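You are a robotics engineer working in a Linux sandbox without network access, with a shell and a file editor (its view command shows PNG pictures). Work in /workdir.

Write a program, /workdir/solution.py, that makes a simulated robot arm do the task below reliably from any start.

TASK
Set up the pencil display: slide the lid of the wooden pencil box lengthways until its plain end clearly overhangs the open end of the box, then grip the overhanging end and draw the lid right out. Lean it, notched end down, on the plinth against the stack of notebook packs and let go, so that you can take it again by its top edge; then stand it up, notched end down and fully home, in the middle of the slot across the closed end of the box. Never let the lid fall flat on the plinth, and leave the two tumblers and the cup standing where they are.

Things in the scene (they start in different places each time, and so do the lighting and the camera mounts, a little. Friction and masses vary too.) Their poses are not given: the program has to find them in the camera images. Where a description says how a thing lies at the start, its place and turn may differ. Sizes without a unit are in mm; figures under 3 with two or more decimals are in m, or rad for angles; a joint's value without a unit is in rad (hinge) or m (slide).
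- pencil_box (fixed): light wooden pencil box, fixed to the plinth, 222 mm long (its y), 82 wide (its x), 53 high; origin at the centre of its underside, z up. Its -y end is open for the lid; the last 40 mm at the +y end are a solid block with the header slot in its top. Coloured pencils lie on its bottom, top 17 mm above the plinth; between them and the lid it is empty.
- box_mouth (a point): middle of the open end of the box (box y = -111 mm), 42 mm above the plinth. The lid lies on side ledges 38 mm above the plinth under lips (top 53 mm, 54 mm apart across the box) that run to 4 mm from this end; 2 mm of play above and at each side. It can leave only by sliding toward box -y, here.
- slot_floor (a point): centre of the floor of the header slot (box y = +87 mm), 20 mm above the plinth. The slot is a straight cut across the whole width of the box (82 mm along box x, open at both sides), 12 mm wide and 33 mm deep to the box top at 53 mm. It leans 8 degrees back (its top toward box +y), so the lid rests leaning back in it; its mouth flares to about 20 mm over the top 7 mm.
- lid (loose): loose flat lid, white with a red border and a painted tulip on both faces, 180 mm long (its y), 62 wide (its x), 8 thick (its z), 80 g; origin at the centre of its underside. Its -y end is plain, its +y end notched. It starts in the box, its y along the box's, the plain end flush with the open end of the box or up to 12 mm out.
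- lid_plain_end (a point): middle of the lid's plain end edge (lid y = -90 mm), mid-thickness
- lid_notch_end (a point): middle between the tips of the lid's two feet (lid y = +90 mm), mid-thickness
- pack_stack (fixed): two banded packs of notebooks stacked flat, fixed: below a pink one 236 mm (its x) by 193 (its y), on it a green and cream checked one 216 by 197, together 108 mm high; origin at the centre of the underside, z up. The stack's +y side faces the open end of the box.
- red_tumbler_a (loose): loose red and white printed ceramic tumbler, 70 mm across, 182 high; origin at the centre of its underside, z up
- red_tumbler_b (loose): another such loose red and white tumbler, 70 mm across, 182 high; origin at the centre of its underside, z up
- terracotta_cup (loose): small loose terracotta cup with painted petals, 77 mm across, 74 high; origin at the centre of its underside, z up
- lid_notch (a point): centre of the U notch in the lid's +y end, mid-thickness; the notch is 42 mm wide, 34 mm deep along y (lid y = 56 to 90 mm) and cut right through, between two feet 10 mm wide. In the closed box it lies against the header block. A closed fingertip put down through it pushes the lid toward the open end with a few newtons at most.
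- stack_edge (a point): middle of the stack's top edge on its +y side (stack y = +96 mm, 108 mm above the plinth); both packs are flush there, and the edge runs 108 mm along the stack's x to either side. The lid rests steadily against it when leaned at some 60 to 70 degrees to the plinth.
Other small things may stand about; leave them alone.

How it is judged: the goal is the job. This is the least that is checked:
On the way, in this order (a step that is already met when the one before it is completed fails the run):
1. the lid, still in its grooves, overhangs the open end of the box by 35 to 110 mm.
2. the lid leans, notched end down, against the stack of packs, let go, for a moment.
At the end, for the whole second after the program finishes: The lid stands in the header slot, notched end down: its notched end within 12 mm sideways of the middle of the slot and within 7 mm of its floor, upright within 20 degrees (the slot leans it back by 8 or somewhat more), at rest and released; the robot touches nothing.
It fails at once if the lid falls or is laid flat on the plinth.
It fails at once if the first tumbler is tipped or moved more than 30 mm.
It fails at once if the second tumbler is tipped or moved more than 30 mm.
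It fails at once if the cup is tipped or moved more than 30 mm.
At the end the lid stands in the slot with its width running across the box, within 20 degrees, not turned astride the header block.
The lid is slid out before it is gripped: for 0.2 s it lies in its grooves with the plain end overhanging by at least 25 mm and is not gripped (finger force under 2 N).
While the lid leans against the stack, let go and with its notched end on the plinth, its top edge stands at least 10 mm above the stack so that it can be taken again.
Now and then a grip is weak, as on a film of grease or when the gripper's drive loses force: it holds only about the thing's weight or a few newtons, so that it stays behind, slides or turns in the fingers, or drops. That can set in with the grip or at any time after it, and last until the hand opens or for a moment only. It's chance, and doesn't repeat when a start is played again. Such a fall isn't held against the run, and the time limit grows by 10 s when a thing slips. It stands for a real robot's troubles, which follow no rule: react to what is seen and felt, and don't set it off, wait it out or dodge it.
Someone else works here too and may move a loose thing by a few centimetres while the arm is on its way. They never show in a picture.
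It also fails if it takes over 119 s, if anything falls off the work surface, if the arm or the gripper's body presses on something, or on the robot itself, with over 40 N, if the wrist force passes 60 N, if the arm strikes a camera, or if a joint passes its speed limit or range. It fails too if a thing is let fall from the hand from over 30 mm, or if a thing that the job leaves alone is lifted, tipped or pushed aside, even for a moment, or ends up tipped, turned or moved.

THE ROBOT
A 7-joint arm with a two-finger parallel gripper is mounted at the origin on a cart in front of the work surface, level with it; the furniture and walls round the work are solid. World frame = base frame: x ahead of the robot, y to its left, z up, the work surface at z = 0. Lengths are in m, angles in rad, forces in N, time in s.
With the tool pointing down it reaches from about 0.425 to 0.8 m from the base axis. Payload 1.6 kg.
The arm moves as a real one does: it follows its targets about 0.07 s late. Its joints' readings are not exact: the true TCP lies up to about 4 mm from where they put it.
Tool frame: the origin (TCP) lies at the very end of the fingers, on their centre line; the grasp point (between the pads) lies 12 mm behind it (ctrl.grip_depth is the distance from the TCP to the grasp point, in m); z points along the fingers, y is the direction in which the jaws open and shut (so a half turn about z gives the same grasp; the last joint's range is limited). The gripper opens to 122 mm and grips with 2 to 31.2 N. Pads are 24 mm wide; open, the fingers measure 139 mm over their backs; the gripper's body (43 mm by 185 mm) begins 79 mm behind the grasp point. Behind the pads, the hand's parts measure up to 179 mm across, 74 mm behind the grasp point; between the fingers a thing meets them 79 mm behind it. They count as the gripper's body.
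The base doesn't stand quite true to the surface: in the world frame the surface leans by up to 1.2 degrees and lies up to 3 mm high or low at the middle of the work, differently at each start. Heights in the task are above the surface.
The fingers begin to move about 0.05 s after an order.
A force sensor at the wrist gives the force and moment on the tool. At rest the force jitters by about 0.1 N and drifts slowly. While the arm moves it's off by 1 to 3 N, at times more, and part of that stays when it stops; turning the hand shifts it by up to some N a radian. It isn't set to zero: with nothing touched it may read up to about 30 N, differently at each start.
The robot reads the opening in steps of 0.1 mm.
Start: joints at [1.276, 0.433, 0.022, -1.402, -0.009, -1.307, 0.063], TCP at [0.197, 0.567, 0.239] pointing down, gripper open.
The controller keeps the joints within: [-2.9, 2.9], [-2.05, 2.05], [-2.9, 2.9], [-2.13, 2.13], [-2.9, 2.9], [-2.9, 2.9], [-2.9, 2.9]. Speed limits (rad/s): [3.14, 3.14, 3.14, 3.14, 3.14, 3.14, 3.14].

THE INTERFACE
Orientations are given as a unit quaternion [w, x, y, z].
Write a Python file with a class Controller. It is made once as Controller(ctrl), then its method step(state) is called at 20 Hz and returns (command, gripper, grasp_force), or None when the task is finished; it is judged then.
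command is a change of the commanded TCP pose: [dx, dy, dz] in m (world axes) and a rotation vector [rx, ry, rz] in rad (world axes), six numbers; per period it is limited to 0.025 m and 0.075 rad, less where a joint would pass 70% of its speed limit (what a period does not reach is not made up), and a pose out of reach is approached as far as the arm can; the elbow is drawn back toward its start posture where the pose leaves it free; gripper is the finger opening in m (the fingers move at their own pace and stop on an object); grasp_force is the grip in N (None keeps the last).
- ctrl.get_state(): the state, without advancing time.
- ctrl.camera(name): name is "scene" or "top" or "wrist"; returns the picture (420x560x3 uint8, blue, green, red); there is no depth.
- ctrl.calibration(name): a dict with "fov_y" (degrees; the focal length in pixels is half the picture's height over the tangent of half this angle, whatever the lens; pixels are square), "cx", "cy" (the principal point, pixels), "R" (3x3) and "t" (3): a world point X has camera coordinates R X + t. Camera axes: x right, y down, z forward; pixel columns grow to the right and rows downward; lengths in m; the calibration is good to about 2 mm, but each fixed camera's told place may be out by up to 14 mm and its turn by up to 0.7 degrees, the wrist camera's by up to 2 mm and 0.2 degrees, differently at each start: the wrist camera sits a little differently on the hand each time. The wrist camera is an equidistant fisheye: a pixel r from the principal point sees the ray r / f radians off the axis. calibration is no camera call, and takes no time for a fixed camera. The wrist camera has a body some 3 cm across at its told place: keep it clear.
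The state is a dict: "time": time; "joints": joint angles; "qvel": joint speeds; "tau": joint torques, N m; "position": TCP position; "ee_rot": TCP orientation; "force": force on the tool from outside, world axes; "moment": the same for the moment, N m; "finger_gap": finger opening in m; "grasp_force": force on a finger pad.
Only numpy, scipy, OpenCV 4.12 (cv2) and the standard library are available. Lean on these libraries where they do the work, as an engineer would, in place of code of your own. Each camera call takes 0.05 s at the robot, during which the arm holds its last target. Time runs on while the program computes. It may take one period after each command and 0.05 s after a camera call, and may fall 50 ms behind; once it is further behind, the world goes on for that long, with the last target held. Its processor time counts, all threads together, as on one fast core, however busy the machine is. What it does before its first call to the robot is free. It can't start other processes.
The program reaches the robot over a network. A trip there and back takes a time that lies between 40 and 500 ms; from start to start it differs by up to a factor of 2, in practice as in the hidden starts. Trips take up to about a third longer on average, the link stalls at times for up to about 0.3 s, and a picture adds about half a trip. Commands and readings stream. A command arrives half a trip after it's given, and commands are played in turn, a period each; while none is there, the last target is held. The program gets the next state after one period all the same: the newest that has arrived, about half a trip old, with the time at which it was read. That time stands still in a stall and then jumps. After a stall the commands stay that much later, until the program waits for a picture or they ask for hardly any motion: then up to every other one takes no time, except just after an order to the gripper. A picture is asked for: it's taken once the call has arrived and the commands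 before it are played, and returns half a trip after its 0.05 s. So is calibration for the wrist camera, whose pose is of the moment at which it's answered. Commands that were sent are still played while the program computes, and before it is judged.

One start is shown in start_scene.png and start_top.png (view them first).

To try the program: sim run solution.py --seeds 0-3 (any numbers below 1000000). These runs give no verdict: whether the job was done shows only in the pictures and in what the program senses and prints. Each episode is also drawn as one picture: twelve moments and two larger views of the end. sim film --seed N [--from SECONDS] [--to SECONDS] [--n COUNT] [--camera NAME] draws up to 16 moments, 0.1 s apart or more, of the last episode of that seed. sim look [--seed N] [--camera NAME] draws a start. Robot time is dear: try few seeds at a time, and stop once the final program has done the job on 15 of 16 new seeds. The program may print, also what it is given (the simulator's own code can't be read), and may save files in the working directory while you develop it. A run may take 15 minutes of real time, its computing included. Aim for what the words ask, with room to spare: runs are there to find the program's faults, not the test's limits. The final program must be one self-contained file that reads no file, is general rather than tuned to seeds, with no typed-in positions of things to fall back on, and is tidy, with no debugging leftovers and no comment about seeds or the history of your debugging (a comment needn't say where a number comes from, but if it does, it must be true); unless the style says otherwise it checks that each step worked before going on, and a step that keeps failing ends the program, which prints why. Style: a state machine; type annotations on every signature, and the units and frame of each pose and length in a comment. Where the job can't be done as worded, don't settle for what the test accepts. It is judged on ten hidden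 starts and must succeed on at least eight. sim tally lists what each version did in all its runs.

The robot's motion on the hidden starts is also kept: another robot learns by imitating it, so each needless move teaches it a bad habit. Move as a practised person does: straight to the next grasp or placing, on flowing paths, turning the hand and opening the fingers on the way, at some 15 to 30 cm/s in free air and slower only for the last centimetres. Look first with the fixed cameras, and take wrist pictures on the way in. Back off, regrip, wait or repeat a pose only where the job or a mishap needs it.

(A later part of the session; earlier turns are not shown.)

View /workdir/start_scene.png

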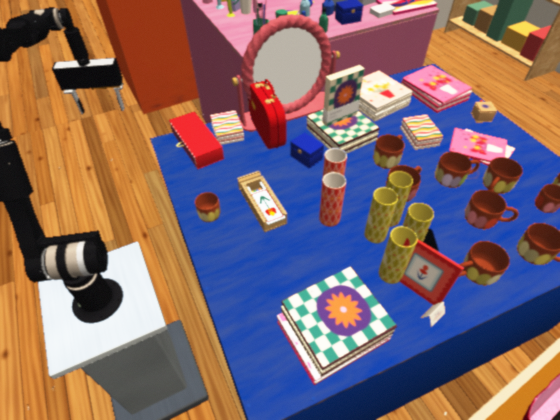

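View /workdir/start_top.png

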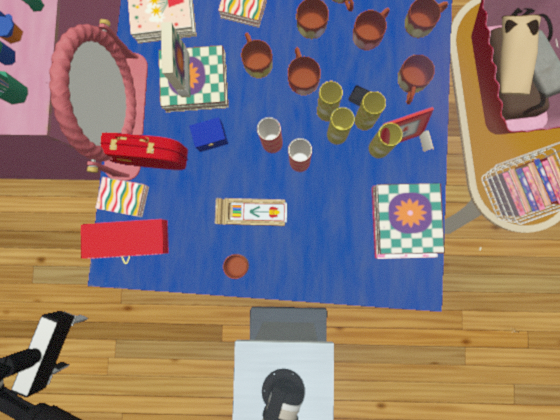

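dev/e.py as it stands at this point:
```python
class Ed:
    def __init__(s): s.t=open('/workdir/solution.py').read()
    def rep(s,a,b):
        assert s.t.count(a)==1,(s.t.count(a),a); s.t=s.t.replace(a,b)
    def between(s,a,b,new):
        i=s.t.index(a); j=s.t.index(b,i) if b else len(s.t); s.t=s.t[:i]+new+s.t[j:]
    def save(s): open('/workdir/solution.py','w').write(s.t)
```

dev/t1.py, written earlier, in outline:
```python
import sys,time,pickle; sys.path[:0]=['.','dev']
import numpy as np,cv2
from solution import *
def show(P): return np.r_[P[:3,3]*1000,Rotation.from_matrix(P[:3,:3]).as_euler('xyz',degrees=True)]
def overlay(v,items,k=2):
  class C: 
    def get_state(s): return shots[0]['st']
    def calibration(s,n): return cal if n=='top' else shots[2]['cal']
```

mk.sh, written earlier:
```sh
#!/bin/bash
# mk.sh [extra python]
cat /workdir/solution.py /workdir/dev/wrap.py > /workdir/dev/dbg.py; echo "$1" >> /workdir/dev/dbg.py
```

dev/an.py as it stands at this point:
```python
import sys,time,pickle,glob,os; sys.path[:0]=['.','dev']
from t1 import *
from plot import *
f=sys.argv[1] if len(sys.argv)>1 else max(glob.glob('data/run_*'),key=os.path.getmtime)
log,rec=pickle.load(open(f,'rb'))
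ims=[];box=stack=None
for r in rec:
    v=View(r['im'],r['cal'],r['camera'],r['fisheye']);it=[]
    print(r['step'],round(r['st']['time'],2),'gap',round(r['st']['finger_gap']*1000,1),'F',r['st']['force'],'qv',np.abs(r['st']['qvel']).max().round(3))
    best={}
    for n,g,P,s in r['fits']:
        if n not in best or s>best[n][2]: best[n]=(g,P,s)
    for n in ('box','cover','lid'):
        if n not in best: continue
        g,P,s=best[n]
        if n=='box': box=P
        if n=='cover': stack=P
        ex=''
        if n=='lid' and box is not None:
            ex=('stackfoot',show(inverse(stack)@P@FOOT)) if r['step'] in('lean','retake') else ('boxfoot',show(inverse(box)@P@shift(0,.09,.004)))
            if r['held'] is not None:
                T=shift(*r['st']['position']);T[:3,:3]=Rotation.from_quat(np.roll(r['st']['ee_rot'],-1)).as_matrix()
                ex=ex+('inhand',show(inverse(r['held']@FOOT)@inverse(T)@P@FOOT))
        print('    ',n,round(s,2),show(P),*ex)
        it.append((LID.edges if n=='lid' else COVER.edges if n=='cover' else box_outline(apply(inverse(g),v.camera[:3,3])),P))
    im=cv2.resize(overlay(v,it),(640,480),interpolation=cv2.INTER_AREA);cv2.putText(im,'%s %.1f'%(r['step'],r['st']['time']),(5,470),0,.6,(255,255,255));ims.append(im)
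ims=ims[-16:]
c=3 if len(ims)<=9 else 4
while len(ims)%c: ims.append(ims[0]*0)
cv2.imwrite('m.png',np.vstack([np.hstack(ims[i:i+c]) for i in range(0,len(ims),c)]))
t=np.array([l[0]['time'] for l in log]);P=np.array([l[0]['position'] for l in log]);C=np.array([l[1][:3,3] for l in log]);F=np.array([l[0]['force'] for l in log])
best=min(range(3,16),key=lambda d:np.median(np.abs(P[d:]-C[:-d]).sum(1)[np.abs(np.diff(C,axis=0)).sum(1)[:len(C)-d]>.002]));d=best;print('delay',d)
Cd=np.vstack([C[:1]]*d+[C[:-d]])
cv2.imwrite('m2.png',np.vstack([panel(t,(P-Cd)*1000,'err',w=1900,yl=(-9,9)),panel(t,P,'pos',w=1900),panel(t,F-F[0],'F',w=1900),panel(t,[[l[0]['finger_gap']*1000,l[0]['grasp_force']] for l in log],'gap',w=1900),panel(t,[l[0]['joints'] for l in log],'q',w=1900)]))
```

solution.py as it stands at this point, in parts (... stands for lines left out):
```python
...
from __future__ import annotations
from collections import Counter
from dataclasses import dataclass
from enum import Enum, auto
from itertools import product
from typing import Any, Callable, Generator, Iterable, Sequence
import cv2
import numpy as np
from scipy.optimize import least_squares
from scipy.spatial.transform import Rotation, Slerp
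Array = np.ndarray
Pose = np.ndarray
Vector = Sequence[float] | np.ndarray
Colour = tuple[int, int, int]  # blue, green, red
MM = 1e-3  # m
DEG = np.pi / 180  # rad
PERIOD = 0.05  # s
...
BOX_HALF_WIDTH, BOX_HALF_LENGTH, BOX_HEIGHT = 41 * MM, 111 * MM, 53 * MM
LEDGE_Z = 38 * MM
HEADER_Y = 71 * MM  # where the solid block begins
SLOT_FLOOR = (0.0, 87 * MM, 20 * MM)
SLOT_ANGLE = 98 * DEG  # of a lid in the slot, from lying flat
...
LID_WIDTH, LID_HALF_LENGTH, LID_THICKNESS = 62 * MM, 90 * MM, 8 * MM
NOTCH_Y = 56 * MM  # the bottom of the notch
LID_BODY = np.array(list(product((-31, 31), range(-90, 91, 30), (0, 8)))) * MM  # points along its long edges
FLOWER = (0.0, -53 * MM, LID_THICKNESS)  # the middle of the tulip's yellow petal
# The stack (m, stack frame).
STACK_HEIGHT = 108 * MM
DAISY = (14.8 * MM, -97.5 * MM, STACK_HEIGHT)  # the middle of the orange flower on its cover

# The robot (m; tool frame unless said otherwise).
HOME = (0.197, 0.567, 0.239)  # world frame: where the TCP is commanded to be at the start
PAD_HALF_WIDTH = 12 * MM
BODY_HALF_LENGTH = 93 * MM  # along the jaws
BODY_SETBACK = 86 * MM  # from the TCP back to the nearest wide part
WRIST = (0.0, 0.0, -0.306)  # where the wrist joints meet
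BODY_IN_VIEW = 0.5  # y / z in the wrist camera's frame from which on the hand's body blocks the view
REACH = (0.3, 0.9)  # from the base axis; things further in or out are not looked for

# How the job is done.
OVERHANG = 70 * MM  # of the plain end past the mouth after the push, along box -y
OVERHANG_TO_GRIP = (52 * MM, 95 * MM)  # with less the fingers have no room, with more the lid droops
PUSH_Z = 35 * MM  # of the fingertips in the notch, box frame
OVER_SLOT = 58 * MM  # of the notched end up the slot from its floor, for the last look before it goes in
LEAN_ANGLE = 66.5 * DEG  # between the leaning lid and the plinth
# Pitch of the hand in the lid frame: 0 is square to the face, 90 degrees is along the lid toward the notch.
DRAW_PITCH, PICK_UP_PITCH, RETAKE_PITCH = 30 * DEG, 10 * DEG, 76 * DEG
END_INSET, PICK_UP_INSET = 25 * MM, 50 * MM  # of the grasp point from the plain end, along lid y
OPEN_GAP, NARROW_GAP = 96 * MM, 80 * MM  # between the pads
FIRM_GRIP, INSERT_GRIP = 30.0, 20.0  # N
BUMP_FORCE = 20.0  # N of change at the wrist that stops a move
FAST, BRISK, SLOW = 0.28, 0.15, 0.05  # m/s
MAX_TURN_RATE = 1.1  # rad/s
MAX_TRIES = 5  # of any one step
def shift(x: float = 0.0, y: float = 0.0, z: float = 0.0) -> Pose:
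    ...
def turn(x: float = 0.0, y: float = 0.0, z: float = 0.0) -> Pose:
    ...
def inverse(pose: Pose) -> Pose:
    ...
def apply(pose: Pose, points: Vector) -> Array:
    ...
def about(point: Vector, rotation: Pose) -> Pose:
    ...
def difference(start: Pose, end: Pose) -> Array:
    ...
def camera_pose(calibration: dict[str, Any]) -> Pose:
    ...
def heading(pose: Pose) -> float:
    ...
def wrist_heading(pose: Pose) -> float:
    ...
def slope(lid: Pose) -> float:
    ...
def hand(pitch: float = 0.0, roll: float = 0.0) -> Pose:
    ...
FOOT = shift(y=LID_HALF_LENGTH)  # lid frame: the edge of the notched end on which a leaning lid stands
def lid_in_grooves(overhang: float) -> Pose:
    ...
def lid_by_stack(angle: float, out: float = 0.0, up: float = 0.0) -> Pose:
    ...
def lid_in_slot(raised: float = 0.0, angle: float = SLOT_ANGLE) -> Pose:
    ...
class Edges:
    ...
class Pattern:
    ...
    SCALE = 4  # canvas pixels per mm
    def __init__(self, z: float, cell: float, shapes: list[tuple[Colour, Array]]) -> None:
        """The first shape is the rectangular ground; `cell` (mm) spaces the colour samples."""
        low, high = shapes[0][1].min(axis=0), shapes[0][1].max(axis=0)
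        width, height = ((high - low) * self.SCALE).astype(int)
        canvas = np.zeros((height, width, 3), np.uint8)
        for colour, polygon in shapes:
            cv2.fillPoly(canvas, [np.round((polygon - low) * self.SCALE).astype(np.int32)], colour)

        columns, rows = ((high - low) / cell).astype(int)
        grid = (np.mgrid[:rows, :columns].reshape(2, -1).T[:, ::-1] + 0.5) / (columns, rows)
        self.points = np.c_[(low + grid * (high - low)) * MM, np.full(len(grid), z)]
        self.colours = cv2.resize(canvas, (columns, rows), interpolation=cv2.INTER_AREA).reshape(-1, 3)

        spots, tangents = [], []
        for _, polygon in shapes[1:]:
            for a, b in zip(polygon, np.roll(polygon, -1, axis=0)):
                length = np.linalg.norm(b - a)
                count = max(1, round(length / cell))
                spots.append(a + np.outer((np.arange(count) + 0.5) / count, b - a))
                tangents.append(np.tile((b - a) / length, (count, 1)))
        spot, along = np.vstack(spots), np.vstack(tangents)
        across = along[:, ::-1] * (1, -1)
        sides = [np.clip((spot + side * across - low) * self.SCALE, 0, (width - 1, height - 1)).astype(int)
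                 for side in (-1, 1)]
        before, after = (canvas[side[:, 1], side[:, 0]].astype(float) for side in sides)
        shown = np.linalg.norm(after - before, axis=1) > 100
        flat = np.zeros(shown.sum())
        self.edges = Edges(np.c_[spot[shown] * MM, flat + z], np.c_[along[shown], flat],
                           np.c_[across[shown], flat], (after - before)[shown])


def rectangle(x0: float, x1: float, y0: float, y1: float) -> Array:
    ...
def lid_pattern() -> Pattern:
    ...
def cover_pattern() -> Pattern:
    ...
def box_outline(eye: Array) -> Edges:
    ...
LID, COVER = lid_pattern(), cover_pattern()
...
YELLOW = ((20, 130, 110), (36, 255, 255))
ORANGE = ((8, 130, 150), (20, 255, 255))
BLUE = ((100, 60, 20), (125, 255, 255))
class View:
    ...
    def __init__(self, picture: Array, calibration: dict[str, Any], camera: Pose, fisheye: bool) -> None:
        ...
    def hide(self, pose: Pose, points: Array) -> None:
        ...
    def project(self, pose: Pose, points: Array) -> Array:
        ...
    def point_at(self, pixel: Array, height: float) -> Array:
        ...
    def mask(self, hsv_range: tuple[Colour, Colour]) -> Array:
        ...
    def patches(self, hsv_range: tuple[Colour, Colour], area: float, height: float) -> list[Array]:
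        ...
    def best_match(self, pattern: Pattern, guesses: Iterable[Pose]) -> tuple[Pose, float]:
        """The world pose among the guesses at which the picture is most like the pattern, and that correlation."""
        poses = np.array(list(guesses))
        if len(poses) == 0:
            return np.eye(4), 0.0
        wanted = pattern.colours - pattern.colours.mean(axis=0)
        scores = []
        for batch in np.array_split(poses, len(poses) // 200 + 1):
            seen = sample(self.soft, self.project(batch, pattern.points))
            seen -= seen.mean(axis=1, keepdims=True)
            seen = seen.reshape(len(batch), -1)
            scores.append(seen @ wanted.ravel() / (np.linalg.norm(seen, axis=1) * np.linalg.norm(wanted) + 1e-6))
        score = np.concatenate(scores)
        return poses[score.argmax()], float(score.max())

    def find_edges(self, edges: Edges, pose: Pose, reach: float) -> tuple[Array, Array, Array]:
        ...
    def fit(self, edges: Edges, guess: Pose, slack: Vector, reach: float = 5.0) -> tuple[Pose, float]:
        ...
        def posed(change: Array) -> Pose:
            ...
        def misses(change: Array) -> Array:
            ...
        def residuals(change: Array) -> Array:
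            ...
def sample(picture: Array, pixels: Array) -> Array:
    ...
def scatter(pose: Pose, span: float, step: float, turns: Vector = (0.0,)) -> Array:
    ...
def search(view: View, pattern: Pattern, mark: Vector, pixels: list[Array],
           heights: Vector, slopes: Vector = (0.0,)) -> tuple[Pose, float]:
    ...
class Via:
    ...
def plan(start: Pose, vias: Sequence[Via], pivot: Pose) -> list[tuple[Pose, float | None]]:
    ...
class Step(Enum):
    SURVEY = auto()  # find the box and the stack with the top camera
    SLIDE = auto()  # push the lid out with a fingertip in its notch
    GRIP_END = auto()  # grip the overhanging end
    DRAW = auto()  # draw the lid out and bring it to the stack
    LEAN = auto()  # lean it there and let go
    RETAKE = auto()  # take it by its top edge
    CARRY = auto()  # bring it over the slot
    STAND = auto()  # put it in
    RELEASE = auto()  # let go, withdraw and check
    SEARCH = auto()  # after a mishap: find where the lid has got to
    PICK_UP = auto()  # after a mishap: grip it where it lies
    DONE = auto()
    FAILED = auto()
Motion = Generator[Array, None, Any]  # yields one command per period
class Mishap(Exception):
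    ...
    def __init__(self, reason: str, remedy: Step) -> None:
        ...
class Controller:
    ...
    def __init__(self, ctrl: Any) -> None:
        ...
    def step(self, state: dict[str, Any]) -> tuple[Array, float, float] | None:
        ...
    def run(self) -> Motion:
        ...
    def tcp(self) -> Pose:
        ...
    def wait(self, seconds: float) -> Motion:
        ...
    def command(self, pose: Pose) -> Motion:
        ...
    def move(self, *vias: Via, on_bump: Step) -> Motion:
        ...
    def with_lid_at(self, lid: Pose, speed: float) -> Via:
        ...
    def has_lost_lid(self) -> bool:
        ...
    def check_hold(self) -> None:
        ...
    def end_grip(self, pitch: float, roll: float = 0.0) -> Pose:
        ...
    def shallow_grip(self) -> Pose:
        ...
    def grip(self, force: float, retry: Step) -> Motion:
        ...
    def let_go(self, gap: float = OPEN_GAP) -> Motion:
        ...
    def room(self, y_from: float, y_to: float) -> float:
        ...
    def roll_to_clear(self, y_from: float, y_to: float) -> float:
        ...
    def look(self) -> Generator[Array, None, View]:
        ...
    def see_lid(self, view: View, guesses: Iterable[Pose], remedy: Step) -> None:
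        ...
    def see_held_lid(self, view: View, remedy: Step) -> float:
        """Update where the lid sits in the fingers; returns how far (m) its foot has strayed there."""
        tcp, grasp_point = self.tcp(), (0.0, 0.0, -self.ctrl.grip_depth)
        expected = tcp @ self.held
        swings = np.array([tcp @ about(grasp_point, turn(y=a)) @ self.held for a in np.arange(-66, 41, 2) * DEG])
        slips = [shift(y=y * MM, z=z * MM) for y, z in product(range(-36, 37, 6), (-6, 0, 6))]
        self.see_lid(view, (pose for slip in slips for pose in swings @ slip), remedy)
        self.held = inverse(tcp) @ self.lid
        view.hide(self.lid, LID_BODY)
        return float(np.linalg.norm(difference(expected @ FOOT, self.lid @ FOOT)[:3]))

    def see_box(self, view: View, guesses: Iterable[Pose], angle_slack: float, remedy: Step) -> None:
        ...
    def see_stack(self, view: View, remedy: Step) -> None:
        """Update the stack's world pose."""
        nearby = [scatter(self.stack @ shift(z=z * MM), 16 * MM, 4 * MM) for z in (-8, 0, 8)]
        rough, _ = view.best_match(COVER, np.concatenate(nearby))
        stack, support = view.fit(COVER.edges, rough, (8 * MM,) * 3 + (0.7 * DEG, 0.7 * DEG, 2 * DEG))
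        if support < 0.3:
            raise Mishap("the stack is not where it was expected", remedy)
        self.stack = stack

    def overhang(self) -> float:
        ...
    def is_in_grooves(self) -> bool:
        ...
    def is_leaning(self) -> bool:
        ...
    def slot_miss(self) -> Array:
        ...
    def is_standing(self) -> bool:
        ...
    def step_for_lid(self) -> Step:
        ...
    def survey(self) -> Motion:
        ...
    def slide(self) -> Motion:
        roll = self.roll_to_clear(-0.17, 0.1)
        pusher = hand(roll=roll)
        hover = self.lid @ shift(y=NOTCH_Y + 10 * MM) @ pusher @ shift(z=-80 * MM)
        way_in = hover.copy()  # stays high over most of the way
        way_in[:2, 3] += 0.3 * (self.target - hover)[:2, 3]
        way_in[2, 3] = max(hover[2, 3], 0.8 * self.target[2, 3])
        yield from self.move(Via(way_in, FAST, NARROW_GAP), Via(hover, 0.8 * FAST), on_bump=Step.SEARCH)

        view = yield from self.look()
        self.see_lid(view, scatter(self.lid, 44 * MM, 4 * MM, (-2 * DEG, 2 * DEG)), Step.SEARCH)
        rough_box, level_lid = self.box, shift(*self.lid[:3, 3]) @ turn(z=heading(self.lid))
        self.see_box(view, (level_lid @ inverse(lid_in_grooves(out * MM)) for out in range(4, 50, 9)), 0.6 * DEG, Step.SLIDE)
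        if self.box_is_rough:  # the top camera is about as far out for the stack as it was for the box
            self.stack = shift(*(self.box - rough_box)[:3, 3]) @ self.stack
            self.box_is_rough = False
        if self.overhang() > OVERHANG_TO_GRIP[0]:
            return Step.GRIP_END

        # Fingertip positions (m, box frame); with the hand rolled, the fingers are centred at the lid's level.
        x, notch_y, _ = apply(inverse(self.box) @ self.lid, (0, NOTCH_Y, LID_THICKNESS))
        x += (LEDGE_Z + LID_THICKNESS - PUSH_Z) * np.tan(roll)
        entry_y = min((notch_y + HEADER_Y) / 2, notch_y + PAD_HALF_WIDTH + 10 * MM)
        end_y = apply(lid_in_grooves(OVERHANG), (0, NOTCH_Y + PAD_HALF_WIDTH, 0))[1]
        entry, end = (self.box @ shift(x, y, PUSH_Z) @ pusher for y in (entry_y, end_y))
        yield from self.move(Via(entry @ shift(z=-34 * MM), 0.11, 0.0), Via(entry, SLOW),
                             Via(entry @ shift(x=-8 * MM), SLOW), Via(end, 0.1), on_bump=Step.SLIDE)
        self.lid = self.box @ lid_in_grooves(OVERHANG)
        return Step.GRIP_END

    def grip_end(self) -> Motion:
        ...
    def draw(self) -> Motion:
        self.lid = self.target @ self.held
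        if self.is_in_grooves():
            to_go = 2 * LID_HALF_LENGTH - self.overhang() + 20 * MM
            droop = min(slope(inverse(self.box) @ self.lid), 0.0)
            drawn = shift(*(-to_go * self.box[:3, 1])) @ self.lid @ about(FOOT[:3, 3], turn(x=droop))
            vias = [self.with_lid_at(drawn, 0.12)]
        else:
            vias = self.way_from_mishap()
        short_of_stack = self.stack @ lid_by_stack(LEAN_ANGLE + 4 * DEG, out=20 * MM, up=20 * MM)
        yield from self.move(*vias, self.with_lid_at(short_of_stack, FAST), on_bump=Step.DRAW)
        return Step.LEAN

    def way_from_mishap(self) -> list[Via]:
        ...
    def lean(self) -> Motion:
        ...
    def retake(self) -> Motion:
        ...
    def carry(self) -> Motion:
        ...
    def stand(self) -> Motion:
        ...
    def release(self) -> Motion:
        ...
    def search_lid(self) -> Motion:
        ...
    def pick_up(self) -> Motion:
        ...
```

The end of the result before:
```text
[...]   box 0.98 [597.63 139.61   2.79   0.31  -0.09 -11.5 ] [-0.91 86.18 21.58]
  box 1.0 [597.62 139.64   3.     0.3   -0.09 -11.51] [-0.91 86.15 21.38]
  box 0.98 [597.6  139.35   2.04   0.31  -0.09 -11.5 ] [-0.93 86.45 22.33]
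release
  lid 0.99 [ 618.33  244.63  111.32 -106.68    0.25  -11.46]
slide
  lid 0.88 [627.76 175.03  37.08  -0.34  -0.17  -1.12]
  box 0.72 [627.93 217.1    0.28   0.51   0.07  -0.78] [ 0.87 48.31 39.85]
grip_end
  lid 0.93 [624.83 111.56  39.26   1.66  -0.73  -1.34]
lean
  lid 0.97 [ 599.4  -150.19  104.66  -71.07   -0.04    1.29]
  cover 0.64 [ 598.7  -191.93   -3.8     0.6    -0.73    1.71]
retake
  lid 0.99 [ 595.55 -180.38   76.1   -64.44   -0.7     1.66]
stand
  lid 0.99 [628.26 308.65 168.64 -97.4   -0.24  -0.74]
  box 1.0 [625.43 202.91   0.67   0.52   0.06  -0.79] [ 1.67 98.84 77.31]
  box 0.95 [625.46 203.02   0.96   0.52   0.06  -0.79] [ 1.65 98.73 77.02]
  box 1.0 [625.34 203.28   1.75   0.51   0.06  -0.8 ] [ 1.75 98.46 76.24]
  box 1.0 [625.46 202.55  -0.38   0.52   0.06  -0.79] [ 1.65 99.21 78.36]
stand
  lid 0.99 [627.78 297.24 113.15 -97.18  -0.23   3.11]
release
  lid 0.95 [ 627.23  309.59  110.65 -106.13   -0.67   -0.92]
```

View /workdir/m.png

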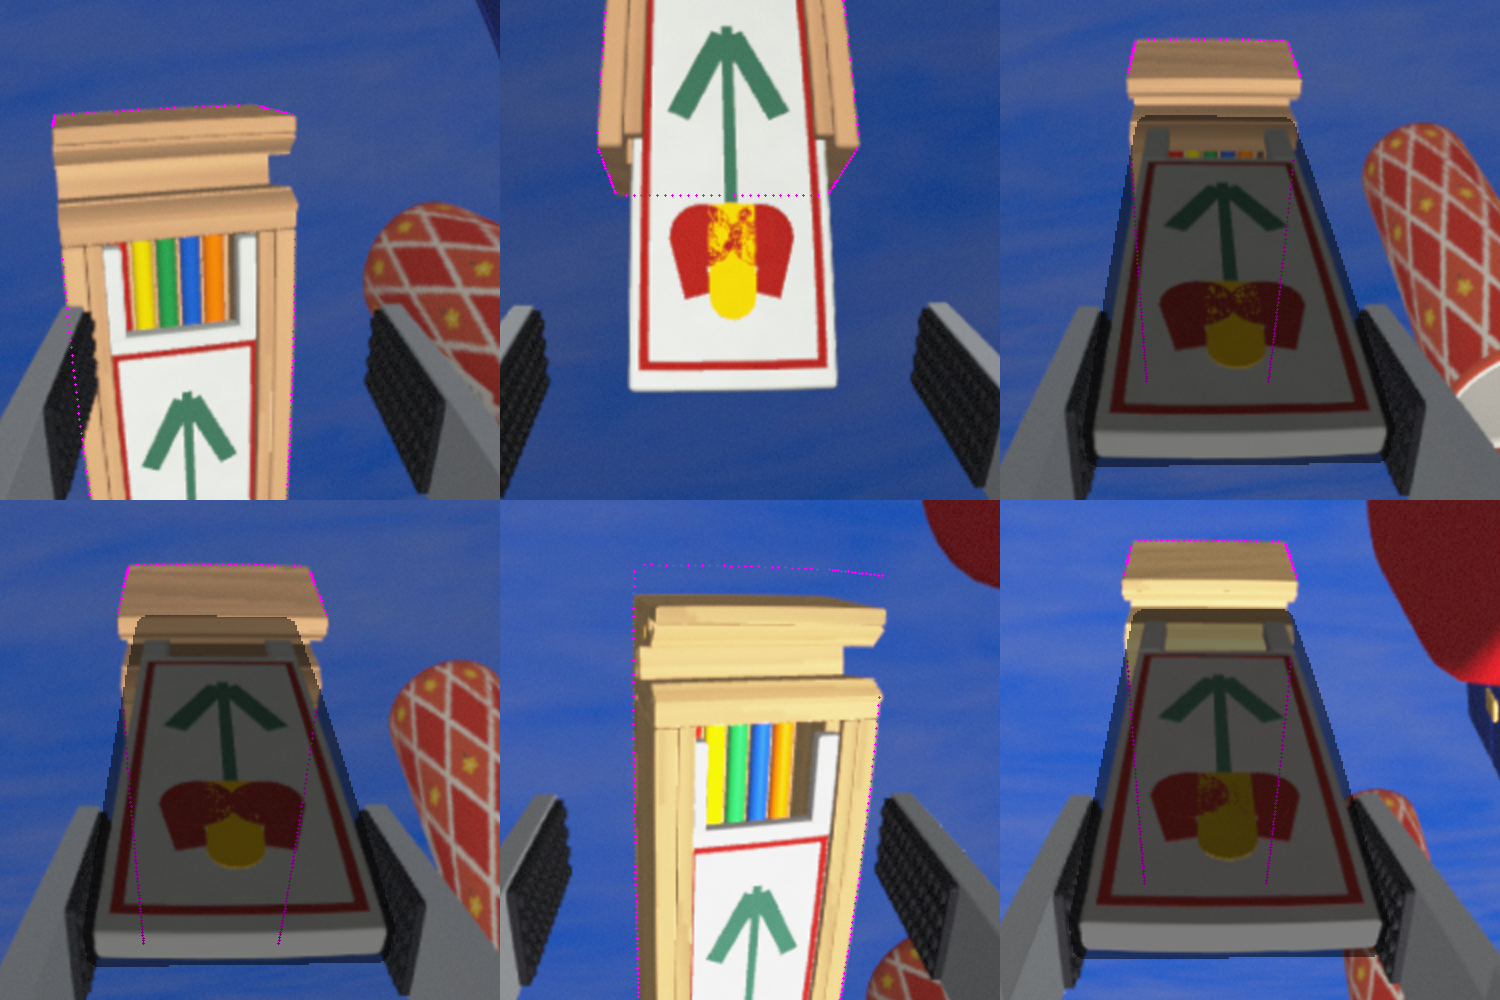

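```bash
cd /workdir; sed -i 's/^OVERHANG = 70/OVERHANG = 66/' solution.py; cat >> dev/wrap.py <<'EOF'
_d=Controller.dump
def _dump(s):
    _d(s)
    try:
        st=[r for r in _REC if r['step']=='retake'][-1]; L=[f for f in st['fits'] if f[0]=='lid'][-1][2]
        print('lean',_show(inverse(s.stack)@L@FOOT),'final',_show(inverse(s.box)@s.lid@shift(0,.09,.004)))
    except Exception as e: pass
    print('support',' '.join('%s:%.2f'%(n[0],max(f[3] for f in r['fits'] if f[0]==n)) for r in _REC for n in sorted({f[0] for f in r['fits']})),'roll',round(s.roll_to_clear(-.17,.1)/DEG),round(s.roll_to_clear(-.34,-.18)/DEG),'room',round(s.room(-.17,.1),3))
    F={}
    for (st,_,_,_,c),(s0,*_) in zip(s.log[14:],s.log): F[c]=max(F.get(c,0),np.linalg.norm(st['force']-s0['force']))
    print('dF',{k:round(float(v),1) for k,v in F.items()})
Controller.dump=_dump
EOF
dev/mk.sh ""; sim run dev/dbg.py --seeds 47,37,1,2
```

```text
seed 47: ran (29.83 s, 0.55 s of it while the program computed)
  peaks (forces smoothed over 0.04 s; joint_speed as a share of its limit): {'wrist_N': 10.15, 'joint_speed': 0.35}
  printed:
    The lid stands in the slot.
    saved /workdir/data/run_92189668.pkl box [615.3, 259.3, -8.6, -0.2, 0.0, -9.6]
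    lean [1.2, 49.8, -2.3, -65.8, -0.0, -0.1] final [-0.5, 88.3, 20.9, -107.3, -0.1, 0.2]
    support c:0.98 b:1.00 l:0.99 l:0.94 c:0.60 l:0.99 l:0.99 b:1.00 l:0.98 l:0.99 l:0.93 roll 0 0 room 0.172
    dF {'slide': 4.3, 'grip_end': 3.2, 'draw': 5.8, 'lean': 4.4, 'retake': 2.9, 'carry': 3.4, 'stand': 11.1, 'release': 6.7}
seed 37: ran (19.03 s, 0.81 s of it while the program computed)
  peaks (forces smoothed over 0.04 s; joint_speed as a share of its limit): {'wrist_N': 3.72, 'joint_speed': 0.41}
  printed:
    14.5 s, LEAN: the stack is not where it was expected; next: LEAN.
    15.2 s, LEAN: the stack is not where it was expected; next: LEAN.
    16.0 s, LEAN: the stack is not where it was expected; next: LEAN.
    16.7 s, LEAN: the stack is not where it was expected; next: LEAN.
    17.5 s, LEAN: the stack is not where it was expected; next: LEAN.
    Giving up after 5 tries of LEAN: the stack is not where it was expected.
    saved /workdir/data/run_92189557.pkl box [444.8, 144.0, -7.5, -0.3, -0.0, 3.4]
    support c:0.98 b:1.00 l:0.99 l:0.97 c:0.23 l:0.96 c:0.21 l:0.96 c:0.24 l:0.96 c:0.25 l:0.95 c:0.25 l:0.97 roll 0 0 room 1.0
    dF {'slide': 5.2, 'grip_end': 4.4, 'draw': 5.3, 'lean': 3.3}
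seed 1: ran (27.97 s, 0.47 s of it while the program computed)
  peaks (forces smoothed over 0.04 s; joint_speed as a share of its limit): {'wrist_N': 7.1, 'joint_speed': 0.38}
  printed:
    The lid stands in the slot.
    saved /workdir/data/run_92189621.pkl box [489.2, 140.5, -1.5, 0.2, 0.1, 9.0]
    lean [-1.7, 46.9, -3.3, -66.6, 0.3, -0.4] final [0.4, 84.6, 21.9, -107.3, 0.8, -0.3]
    support c:0.97 b:1.00 l:0.90 l:0.92 c:0.60 l:0.97 l:0.97 b:1.00 l:0.98 l:0.97 l:0.94 roll 0 0 room 0.236
    dF {'slide': 6.0, 'grip_end': 3.2, 'draw': 5.4, 'lean': 6.4, 'retake': 5.3, 'carry': 3.7, 'stand': 6.2, 'release': 8.1}
seed 2: ran (30.35 s, 0.49 s of it while the program computed)
  peaks (forces smoothed over 0.04 s; joint_speed as a share of its limit): {'wrist_N': 5.98, 'joint_speed': 0.37}
  printed:
    The lid stands in the slot.
    saved /workdir/data/run_92189644.pkl box [606.1, 202.8, -0.1, 0.7, -0.1, -10.2]
    lean [-0.3, 45.9, -3.3, -66.6, 0.2, -0.1] final [-0.4, 86.3, 20.7, -107.1, -0.1, 0.4]
    support c:0.98 b:1.00 l:1.00 l:0.98 c:0.75 l:0.96 l:1.00 b:1.00 l:0.99 l:0.99 l:0.94 roll 0 0 room 0.132
    dF {'slide': 3.0, 'grip_end': 3.6, 'draw': 4.0, 'lean': 4.9, 'retake': 5.2, 'carry': 4.6, 'stand': 3.2, 'release': 6.2}
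seed 1 drawn, picture: /workdir/pics/film_7_1.png
seed 2 drawn, picture: /workdir/pics/film_7_2.png
seed 37 drawn, picture: /workdir/pics/film_7_37.png
seed 47 drawn, picture: /workdir/pics/film_7_47.png
4 run
```

```bash
cd /workdir; python3 dev/an.py data/run_92189557.pkl
```

View /workdir/m.png

```text
survey 0.17 gap 121.9 F [-2.87  4.53 -3.43] qv 0.021
     cover 0.98 [ 453.01 -270.17    0.     -0.      0.      8.21]
slide 3.93 gap 80.0 F [-2.41  3.54 -3.56] qv 0.003
     box 1.0 [444.82 144.03  -7.55  -0.29  -0.     3.41]
     lid 0.99 [446.46 113.55  29.5   -2.02  -0.49   3.42] boxfoot [-0.2  59.36 38.17 -1.73 -0.49  0.01]
grip_end 9.34 gap 96.0 F [-2.9   3.42 -3.95] qv 0.003
     lid 0.97 [450.7   53.06  32.    -0.38  -0.17   2.7 ] boxfoot [ 1.57 -1.36 42.95 -0.08 -0.16 -0.71]
lean 14.5 gap 61.7 F [-3.1   3.75 -4.89] qv 0.021
     cover 0.23 [ 430.3  -249.67  -14.4    -0.65   -0.09    7.63]
     lid 0.96 [ 440.4  -237.69   97.51  -71.07    0.41    7.1 ] stackfoot [ 11.31  39.44  27.22 -70.42   0.51  -0.52] inhand [-0.51 -0.02  0.25 -0.56  1.01  0.06]
lean 15.24 gap 61.7 F [-2.7   3.21 -4.45] qv 0.001
     cover 0.21 [ 435.58 -245.43  -11.6    -0.83    0.3     5.67]
     lid 0.96 [ 441.1  -235.84   97.28  -71.02    0.47    7.34] stackfoot [  4.78  37.88  24.35 -70.2    0.14   1.67] inhand [ 0.02  0.01  0.1   0.06  0.03 -0.01]
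lean 15.97 gap 61.7 F [-3.    3.51 -4.4 ] qv 0.001
     cover 0.24 [ 429.27 -251.28  -15.6    -0.36   -0.34    6.69]
     lid 0.96 [ 441.09 -235.82   97.29  -71.06    0.49    7.26] stackfoot [ 12.68  43.02  27.97 -70.69   0.83   0.57] inhand [-0.01 -0.   -0.02 -0.03  0.09 -0.  ]
lean 16.72 gap 61.7 F [-2.69  3.64 -4.58] qv 0.001
     cover 0.25 [ 427.78 -252.55  -16.49   -0.14   -0.29    6.71]
     lid 0.95 [ 441.09 -235.81   97.3   -71.07    0.48    7.32] stackfoot [ 14.29  44.19  28.7  -70.92   0.77   0.61] inhand [-0.02  0.   -0.01 -0.01 -0.06  0.01]
lean 17.48 gap 61.7 F [-2.91  3.73 -4.72] qv 0.002
     cover 0.25 [ 429.4  -251.09  -15.51   -0.37   -0.33    6.63]
     lid 0.97 [ 441.1  -235.82   97.29  -71.06    0.46    7.37] stackfoot [ 12.49  42.83  27.88 -70.69   0.79   0.75] inhand [ 0.02 -0.01 -0.01  0.   -0.06 -0.  ]
delay 7
```

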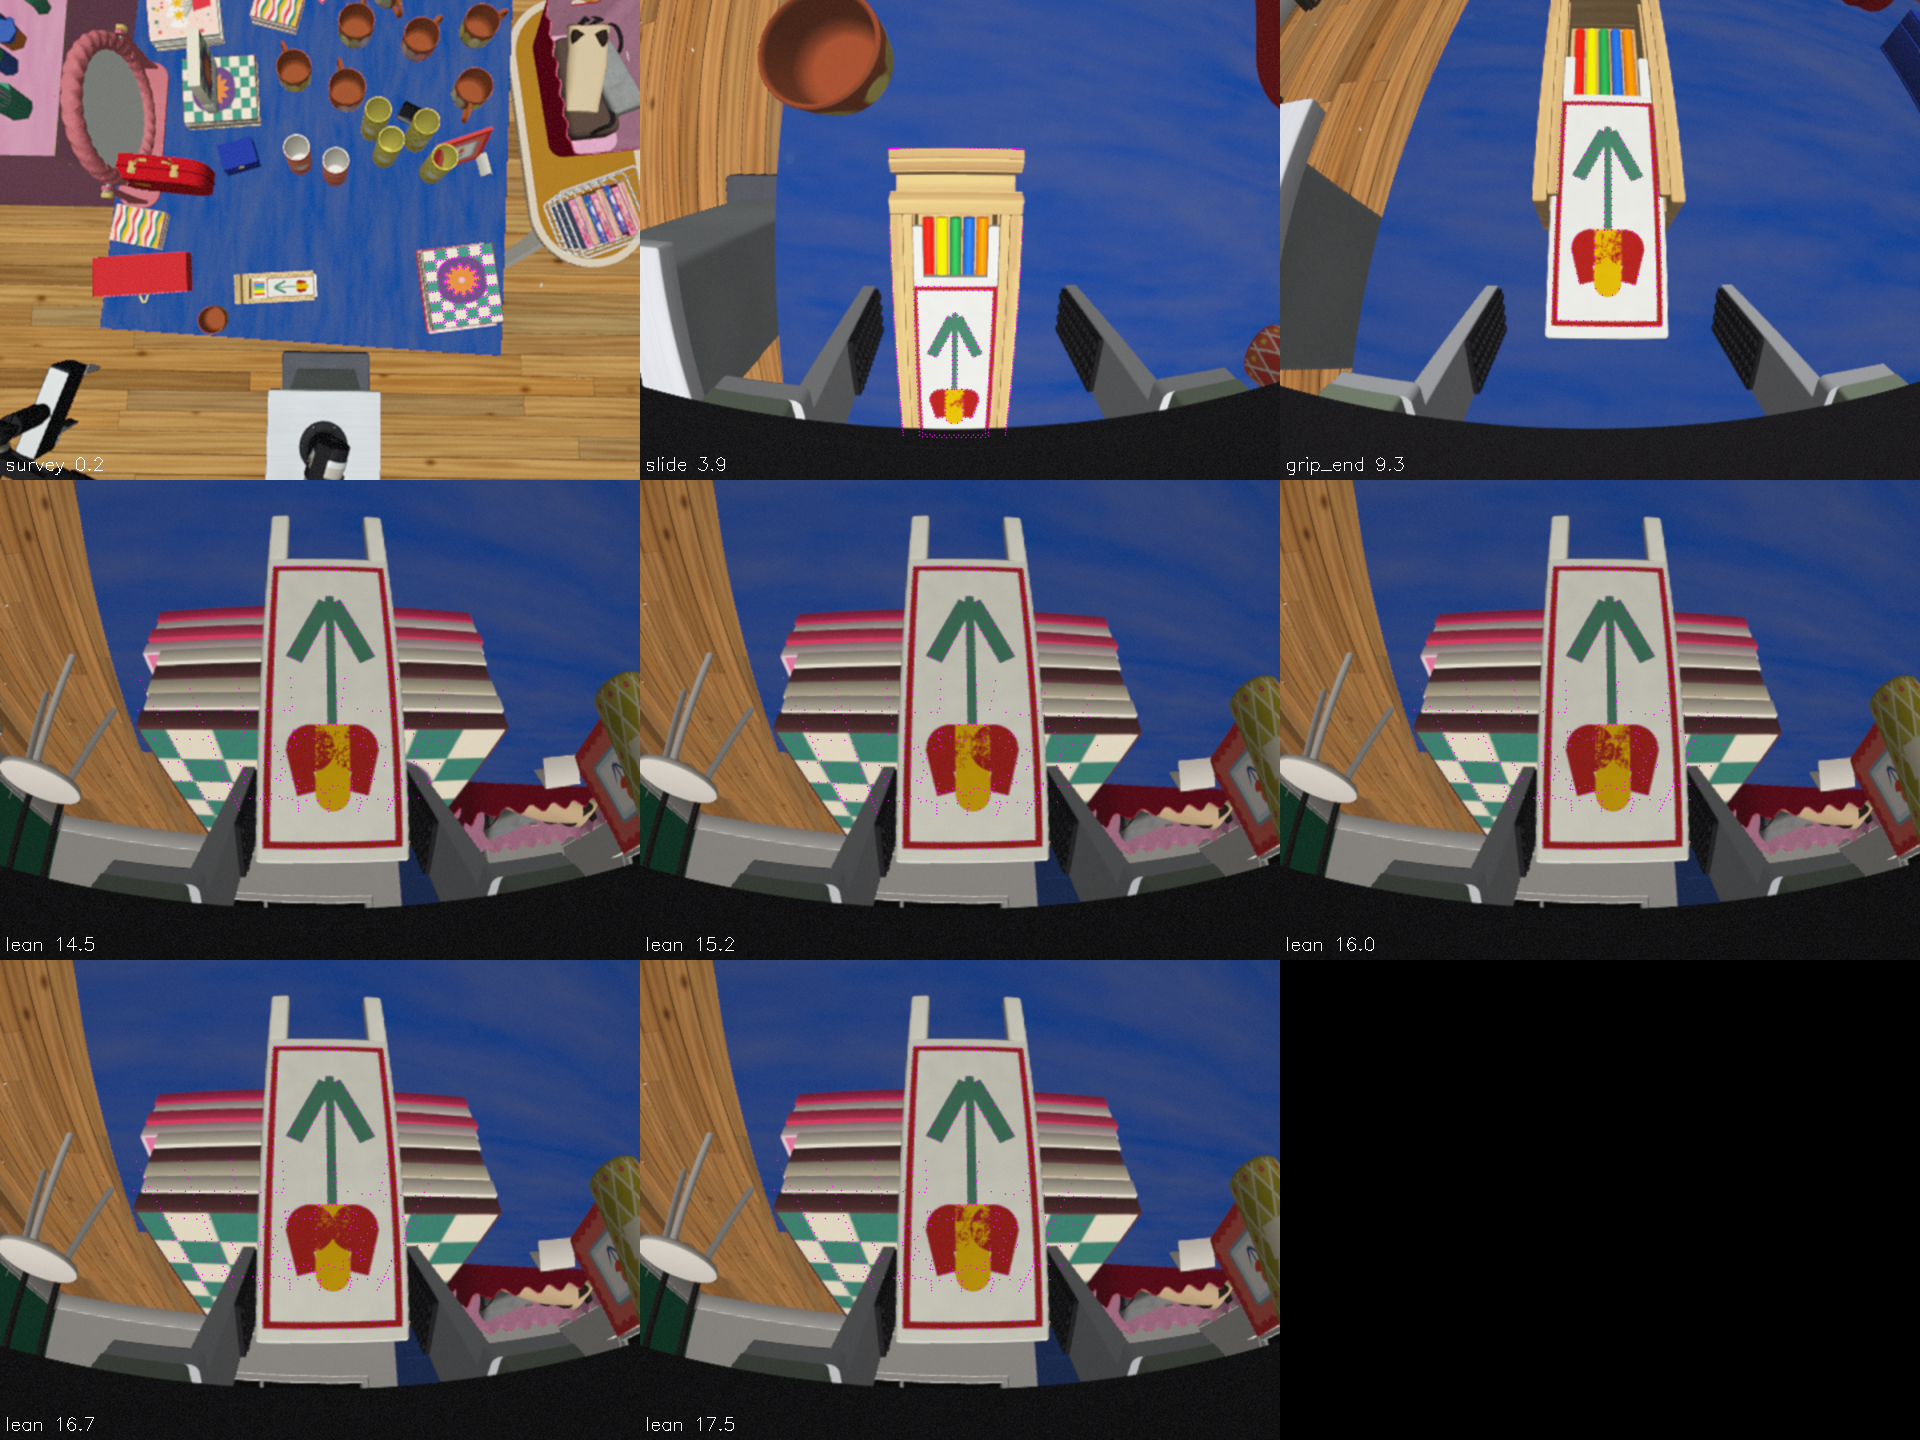

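```bash
cd /workdir; cat > dev/ed4.py <<'EOF'
from e import Ed
e=Ed();rep=e.rep
e.between("        wanted = pattern.colours - pattern","        score = np.concatenate(scores)",'''        scores = []
        for batch in np.array_split(poses, len(poses) // 200 + 1):
            pixels = self.project(batch, pattern.points)
            shown = (sample(self.hidden, pixels) == 0).astype(np.float32)[..., None]
            count = shown.sum(axis=1, keepdims=True) + 1e-6
            seen, wanted = (((colours - (colours * shown).sum(axis=1, keepdims=True) / count) * shown).reshape(len(batch), -1)
                            for colours in (sample(self.soft, pixels), pattern.colours))
            spread = np.linalg.norm(seen, axis=1) * np.linalg.norm(wanted, axis=1) + 1e-6
            scores.append((seen * wanted).sum(axis=1) / spread * (count.ravel() > 0.2 * len(pattern.points)))
''')
rep("interpolation=cv2.INTER_AREA).reshape(-1, 3)","interpolation=cv2.INTER_AREA).reshape(-1, 3).astype(np.float32)")
rep("        view.hide(self.lid, LID_BODY)\n","        view.hide(self.lid, LID_BODY)\n        for side in (-1, 1):\n            view.hide(tcp @ shift(y=side * LID_WIDTH / 2), FINGER * (1, side, 1))\n")
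rep("BODY_HALF_LENGTH =","FINGER = np.array(list(product((-12, 12), (0, 12), (0, -80)))) * MM  # corners of the +y finger, from its pad\nBODY_HALF_LENGTH =")
rep("16 * MM, 4 * MM) for z in (-8, 0, 8)]","20 * MM, 4 * MM) for z in (-10, -5, 0, 5, 10)]")
rep("self.roll_to_clear(-0.17, 0.1)","self.roll_to_clear(-0.17, 0.12)")
rep('''        if self.overhang() > OVERHANG_TO_GRIP[0]:
            return Step.GRIP_END
''','''        on_ledges = self.box @ lid_in_grooves(self.overhang())
        self.lid, _ = view.fit(LID.edges, on_ledges, (2 * MM, 4 * MM, 0.01 * MM, 0.01 * DEG, 0.01 * DEG, 1 * DEG))
        if self.overhang() > OVERHANG_TO_GRIP[0]:
            return Step.GRIP_END
''')
e.save()
EOF
python3 dev/ed4.py; cat > dev/t6.py <<'EOF'
import sys,glob; sys.path[:0]=['.','dev']
from t1 import *
rng=np.random.default_rng(0)
class C:
    grip_depth=.0115
    def get_state(s): return s.st
for f in sorted(glob.glob('data/run_*')):
  log,rec=pickle.load(open(f,'rb'))
  r=[r for r in rec if r['step']=='lean'][:1]
  if not r: continue
  r=r[0];c=C();c.st=r['st'];k=Controller(c);k.held=r['held']
  v=View(r['im'],r['cal'],r['camera'],True);t=time.process_time();k.see_held_lid(v,Step.LEAN);t1=time.process_time()
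  k.stack=k.lid@inverse(lid_by_stack(LEAN_ANGLE+4*DEG,.02,.02));k.stack=shift(*k.stack[:3,3])@turn(z=heading(k.stack))
  k.see_stack(v,Step.LEAN);t2=time.process_time();S=k.stack;out=[]
  for i in range(20):
    k.stack=shift(*S[:3,3])@turn(z=heading(S)+rng.uniform(-1,1)*1.5*DEG)@shift(*rng.uniform(-1,1,3)*(.018,.018,.011))
    try: k.see_stack(v,Step.LEAN);out.append(np.linalg.norm(difference(S,k.stack)[:3])*1000)
    except Mishap: out.append(-1)
  print(f,show(S),round(v.fit(COVER.edges,S,(.004,)*3+(.01,)*3)[1],2),np.round(out,1),round(t1-t,2),round(t2-t1,2))
EOF
OMP_NUM_THREADS=1 python3 dev/t6.py
```

```text
data/run_92185688.pkl [ 526.29 -255.63    0.78    0.23    0.02   -7.68] 0.98 [0.1 0.  0.  0.1 0.1 0.  0.  0.1 0.1 0.1 0.1 0.1 0.  0.  0.  0.1 0.  0.1 0.  0. ] 0.16 0.05
data/run_92188429.pkl [ 598.71 -191.97   -3.8     0.58   -0.73    1.72] 0.98 [0.2 0.  0.1 0.  0.1 0.1 0.1 0.  0.  0.1 0.  0.1 0.  0.1 0.1 0.  0.1 0.1 0.  0.1] 0.17 0.06
data/run_92189557.pkl [ 446.01 -274.02    3.11   -0.82    0.19    7.75] 1.0 [0.1 0.1 0.1 0.2 0.  0.1 0.  0.1 0.1 0.  0.2 0.1 0.  0.1 0.  0.2 0.  0.  0.1 0.1] 0.16 0.06
data/run_92189621.pkl [ 543.43 -258.37    1.39   -0.18    0.79   12.01] 1.0 [0.1 0.  0.1 0.4 0.  0.1 0.  0.1 0.1 0.  0.1 0.2 0.1 0.  0.1 0.1 0.  0.  0.  0. ] 0.16 0.06
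data/run_92189644.pkl [ 516.7  -199.14   -3.61    0.56   -0.3    -8.76] 0.94 [0.2 0.1 0.1 0.1 0.  0.1 0.  0.1 0.2 0.1 0.2 0.1 0.1 0.1 0.1 0.1 0.2 0.2 0.1 0.1] 0.17 0.06
data/run_92189668.pkl [ 533.74 -187.22  -11.12   -0.13   -0.03   -6.75] 0.4 [20.6 -1.  56.7 33.1 36.7 56.8 16.4 17.7 25.6 15.9 23.8 -1.  17.1 10.6 11.  -1.  11.  17.5 -1.  -1. ] 0.16 0.06
```

```bash
cd /workdir; python3 dev/an.py data/run_92189668.pkl | head -12; sed -i 's/20 \* MM, 4 \* MM) for z in (-10, -5, 0, 5, 10)\]/24 * MM, 4 * MM) for z in range(-16, 17, 4)]/; s/out=20 \* MM, up=20 \* MM/out=20 * MM, up=25 * MM/' solution.py;  OMP_NUM_THREADS=1 python3 dev/t6.py
```

```text
survey 0.16 gap 121.9 F [-3.73  0.32  1.56] qv 0.012
     cover 0.98 [ 573.8  -120.93    0.     -0.     -0.     -6.37]
slide 4.04 gap 80.0 F [-3.33  0.51  1.81] qv 0.003
     box 1.0 [614.96 262.99  -7.64  -0.21   0.02  -9.63]
     lid 0.99 [610.41 231.14  28.51  -1.73   0.62  -9.64] boxfoot [ 0.86 57.78 37.63 -1.53  0.6  -0.01]
grip_end 9.43 gap 96.0 F [-3.03  1.01  1.15] qv 0.013
     lid 0.94 [602.18 174.98  31.26   0.12   0.17  -9.44] boxfoot [ 1.82  0.93 43.1   0.33  0.15  0.19]
lean 14.63 gap 61.8 F [-3.61  0.88  1.61] qv 0.013
     cover 0.6 [ 563.27 -138.74   -3.07   -0.43    0.     -6.53]
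     lid 0.99 [ 564.45 -115.22   96.09  -81.81   -0.17   -6.95] stackfoot [ -1.14  36.24  10.35 -81.38  -0.18  -0.42] inhand [ -0.03  -4.91 -30.76 -11.23   0.18  -0.04]
retake 19.1 gap 96.0 F [-3.4   0.93  1.67] qv 0.003
     lid 0.99 [ 565.84 -125.39   76.64  -66.23   -0.03   -6.68] stackfoot [  1.17  49.84  -2.29 -65.81  -0.03  -0.15]
data/run_92185688.pkl [ 526.29 -255.63    0.78    0.23    0.02   -7.68] 0.98 [0.1 0.1 0.1 0.  0.1 0.1 0.  0.1 0.1 0.1 0.1 0.2 0.  0.1 0.  0.  0.  0.  0.  0.2] 0.18 0.14
data/run_92188429.pkl [ 598.72 -192.1    -3.85    0.55   -0.72    1.67] 0.98 [0.1 0.1 0.1 0.1 0.1 0.1 0.  0.1 0.2 0.  0.1 0.1 0.  0.1 0.1 0.2 0.2 0.2 0.  0.1] 0.17 0.16
data/run_92189557.pkl [ 446.   -273.94    3.14   -0.76    0.22    7.69] 1.0 [0.  0.1 0.  0.  0.1 0.  0.  0.  0.  0.  0.  0.  0.  0.1 0.1 0.1 0.  0.  0.  0.2] 0.17 0.14
data/run_92189621.pkl [ 543.42 -258.19    1.47   -0.15    0.8    11.99] 1.0 [0.2 0.2 0.  0.2 0.1 0.1 0.4 0.1 0.2 0.2 0.2 0.  0.1 0.2 0.1 0.2 0.2 0.1 0.2 0.2] 0.17 0.14
data/run_92189644.pkl [ 516.71 -199.11   -3.6     0.56   -0.3    -8.78] 0.94 [0.1 0.1 0.1 0.1 0.2 0.2 0.1 0.  0.2 0.1 0.1 0.1 0.2 0.1 0.1 0.2 0.  0.1 0.  0. ] 0.18 0.15
data/run_92189668.pkl [ 563.21 -139.09   -3.19   -0.42    0.02   -6.64] 0.98 [0.3 0.2 0.3 0.5 0.4 0.4 0.4 0.4 0.4 0.4 0.4 0.5 0.4 0.4 0.5 0.4 0.5 0.4 0.4 0.4] 0.18 0.14
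```

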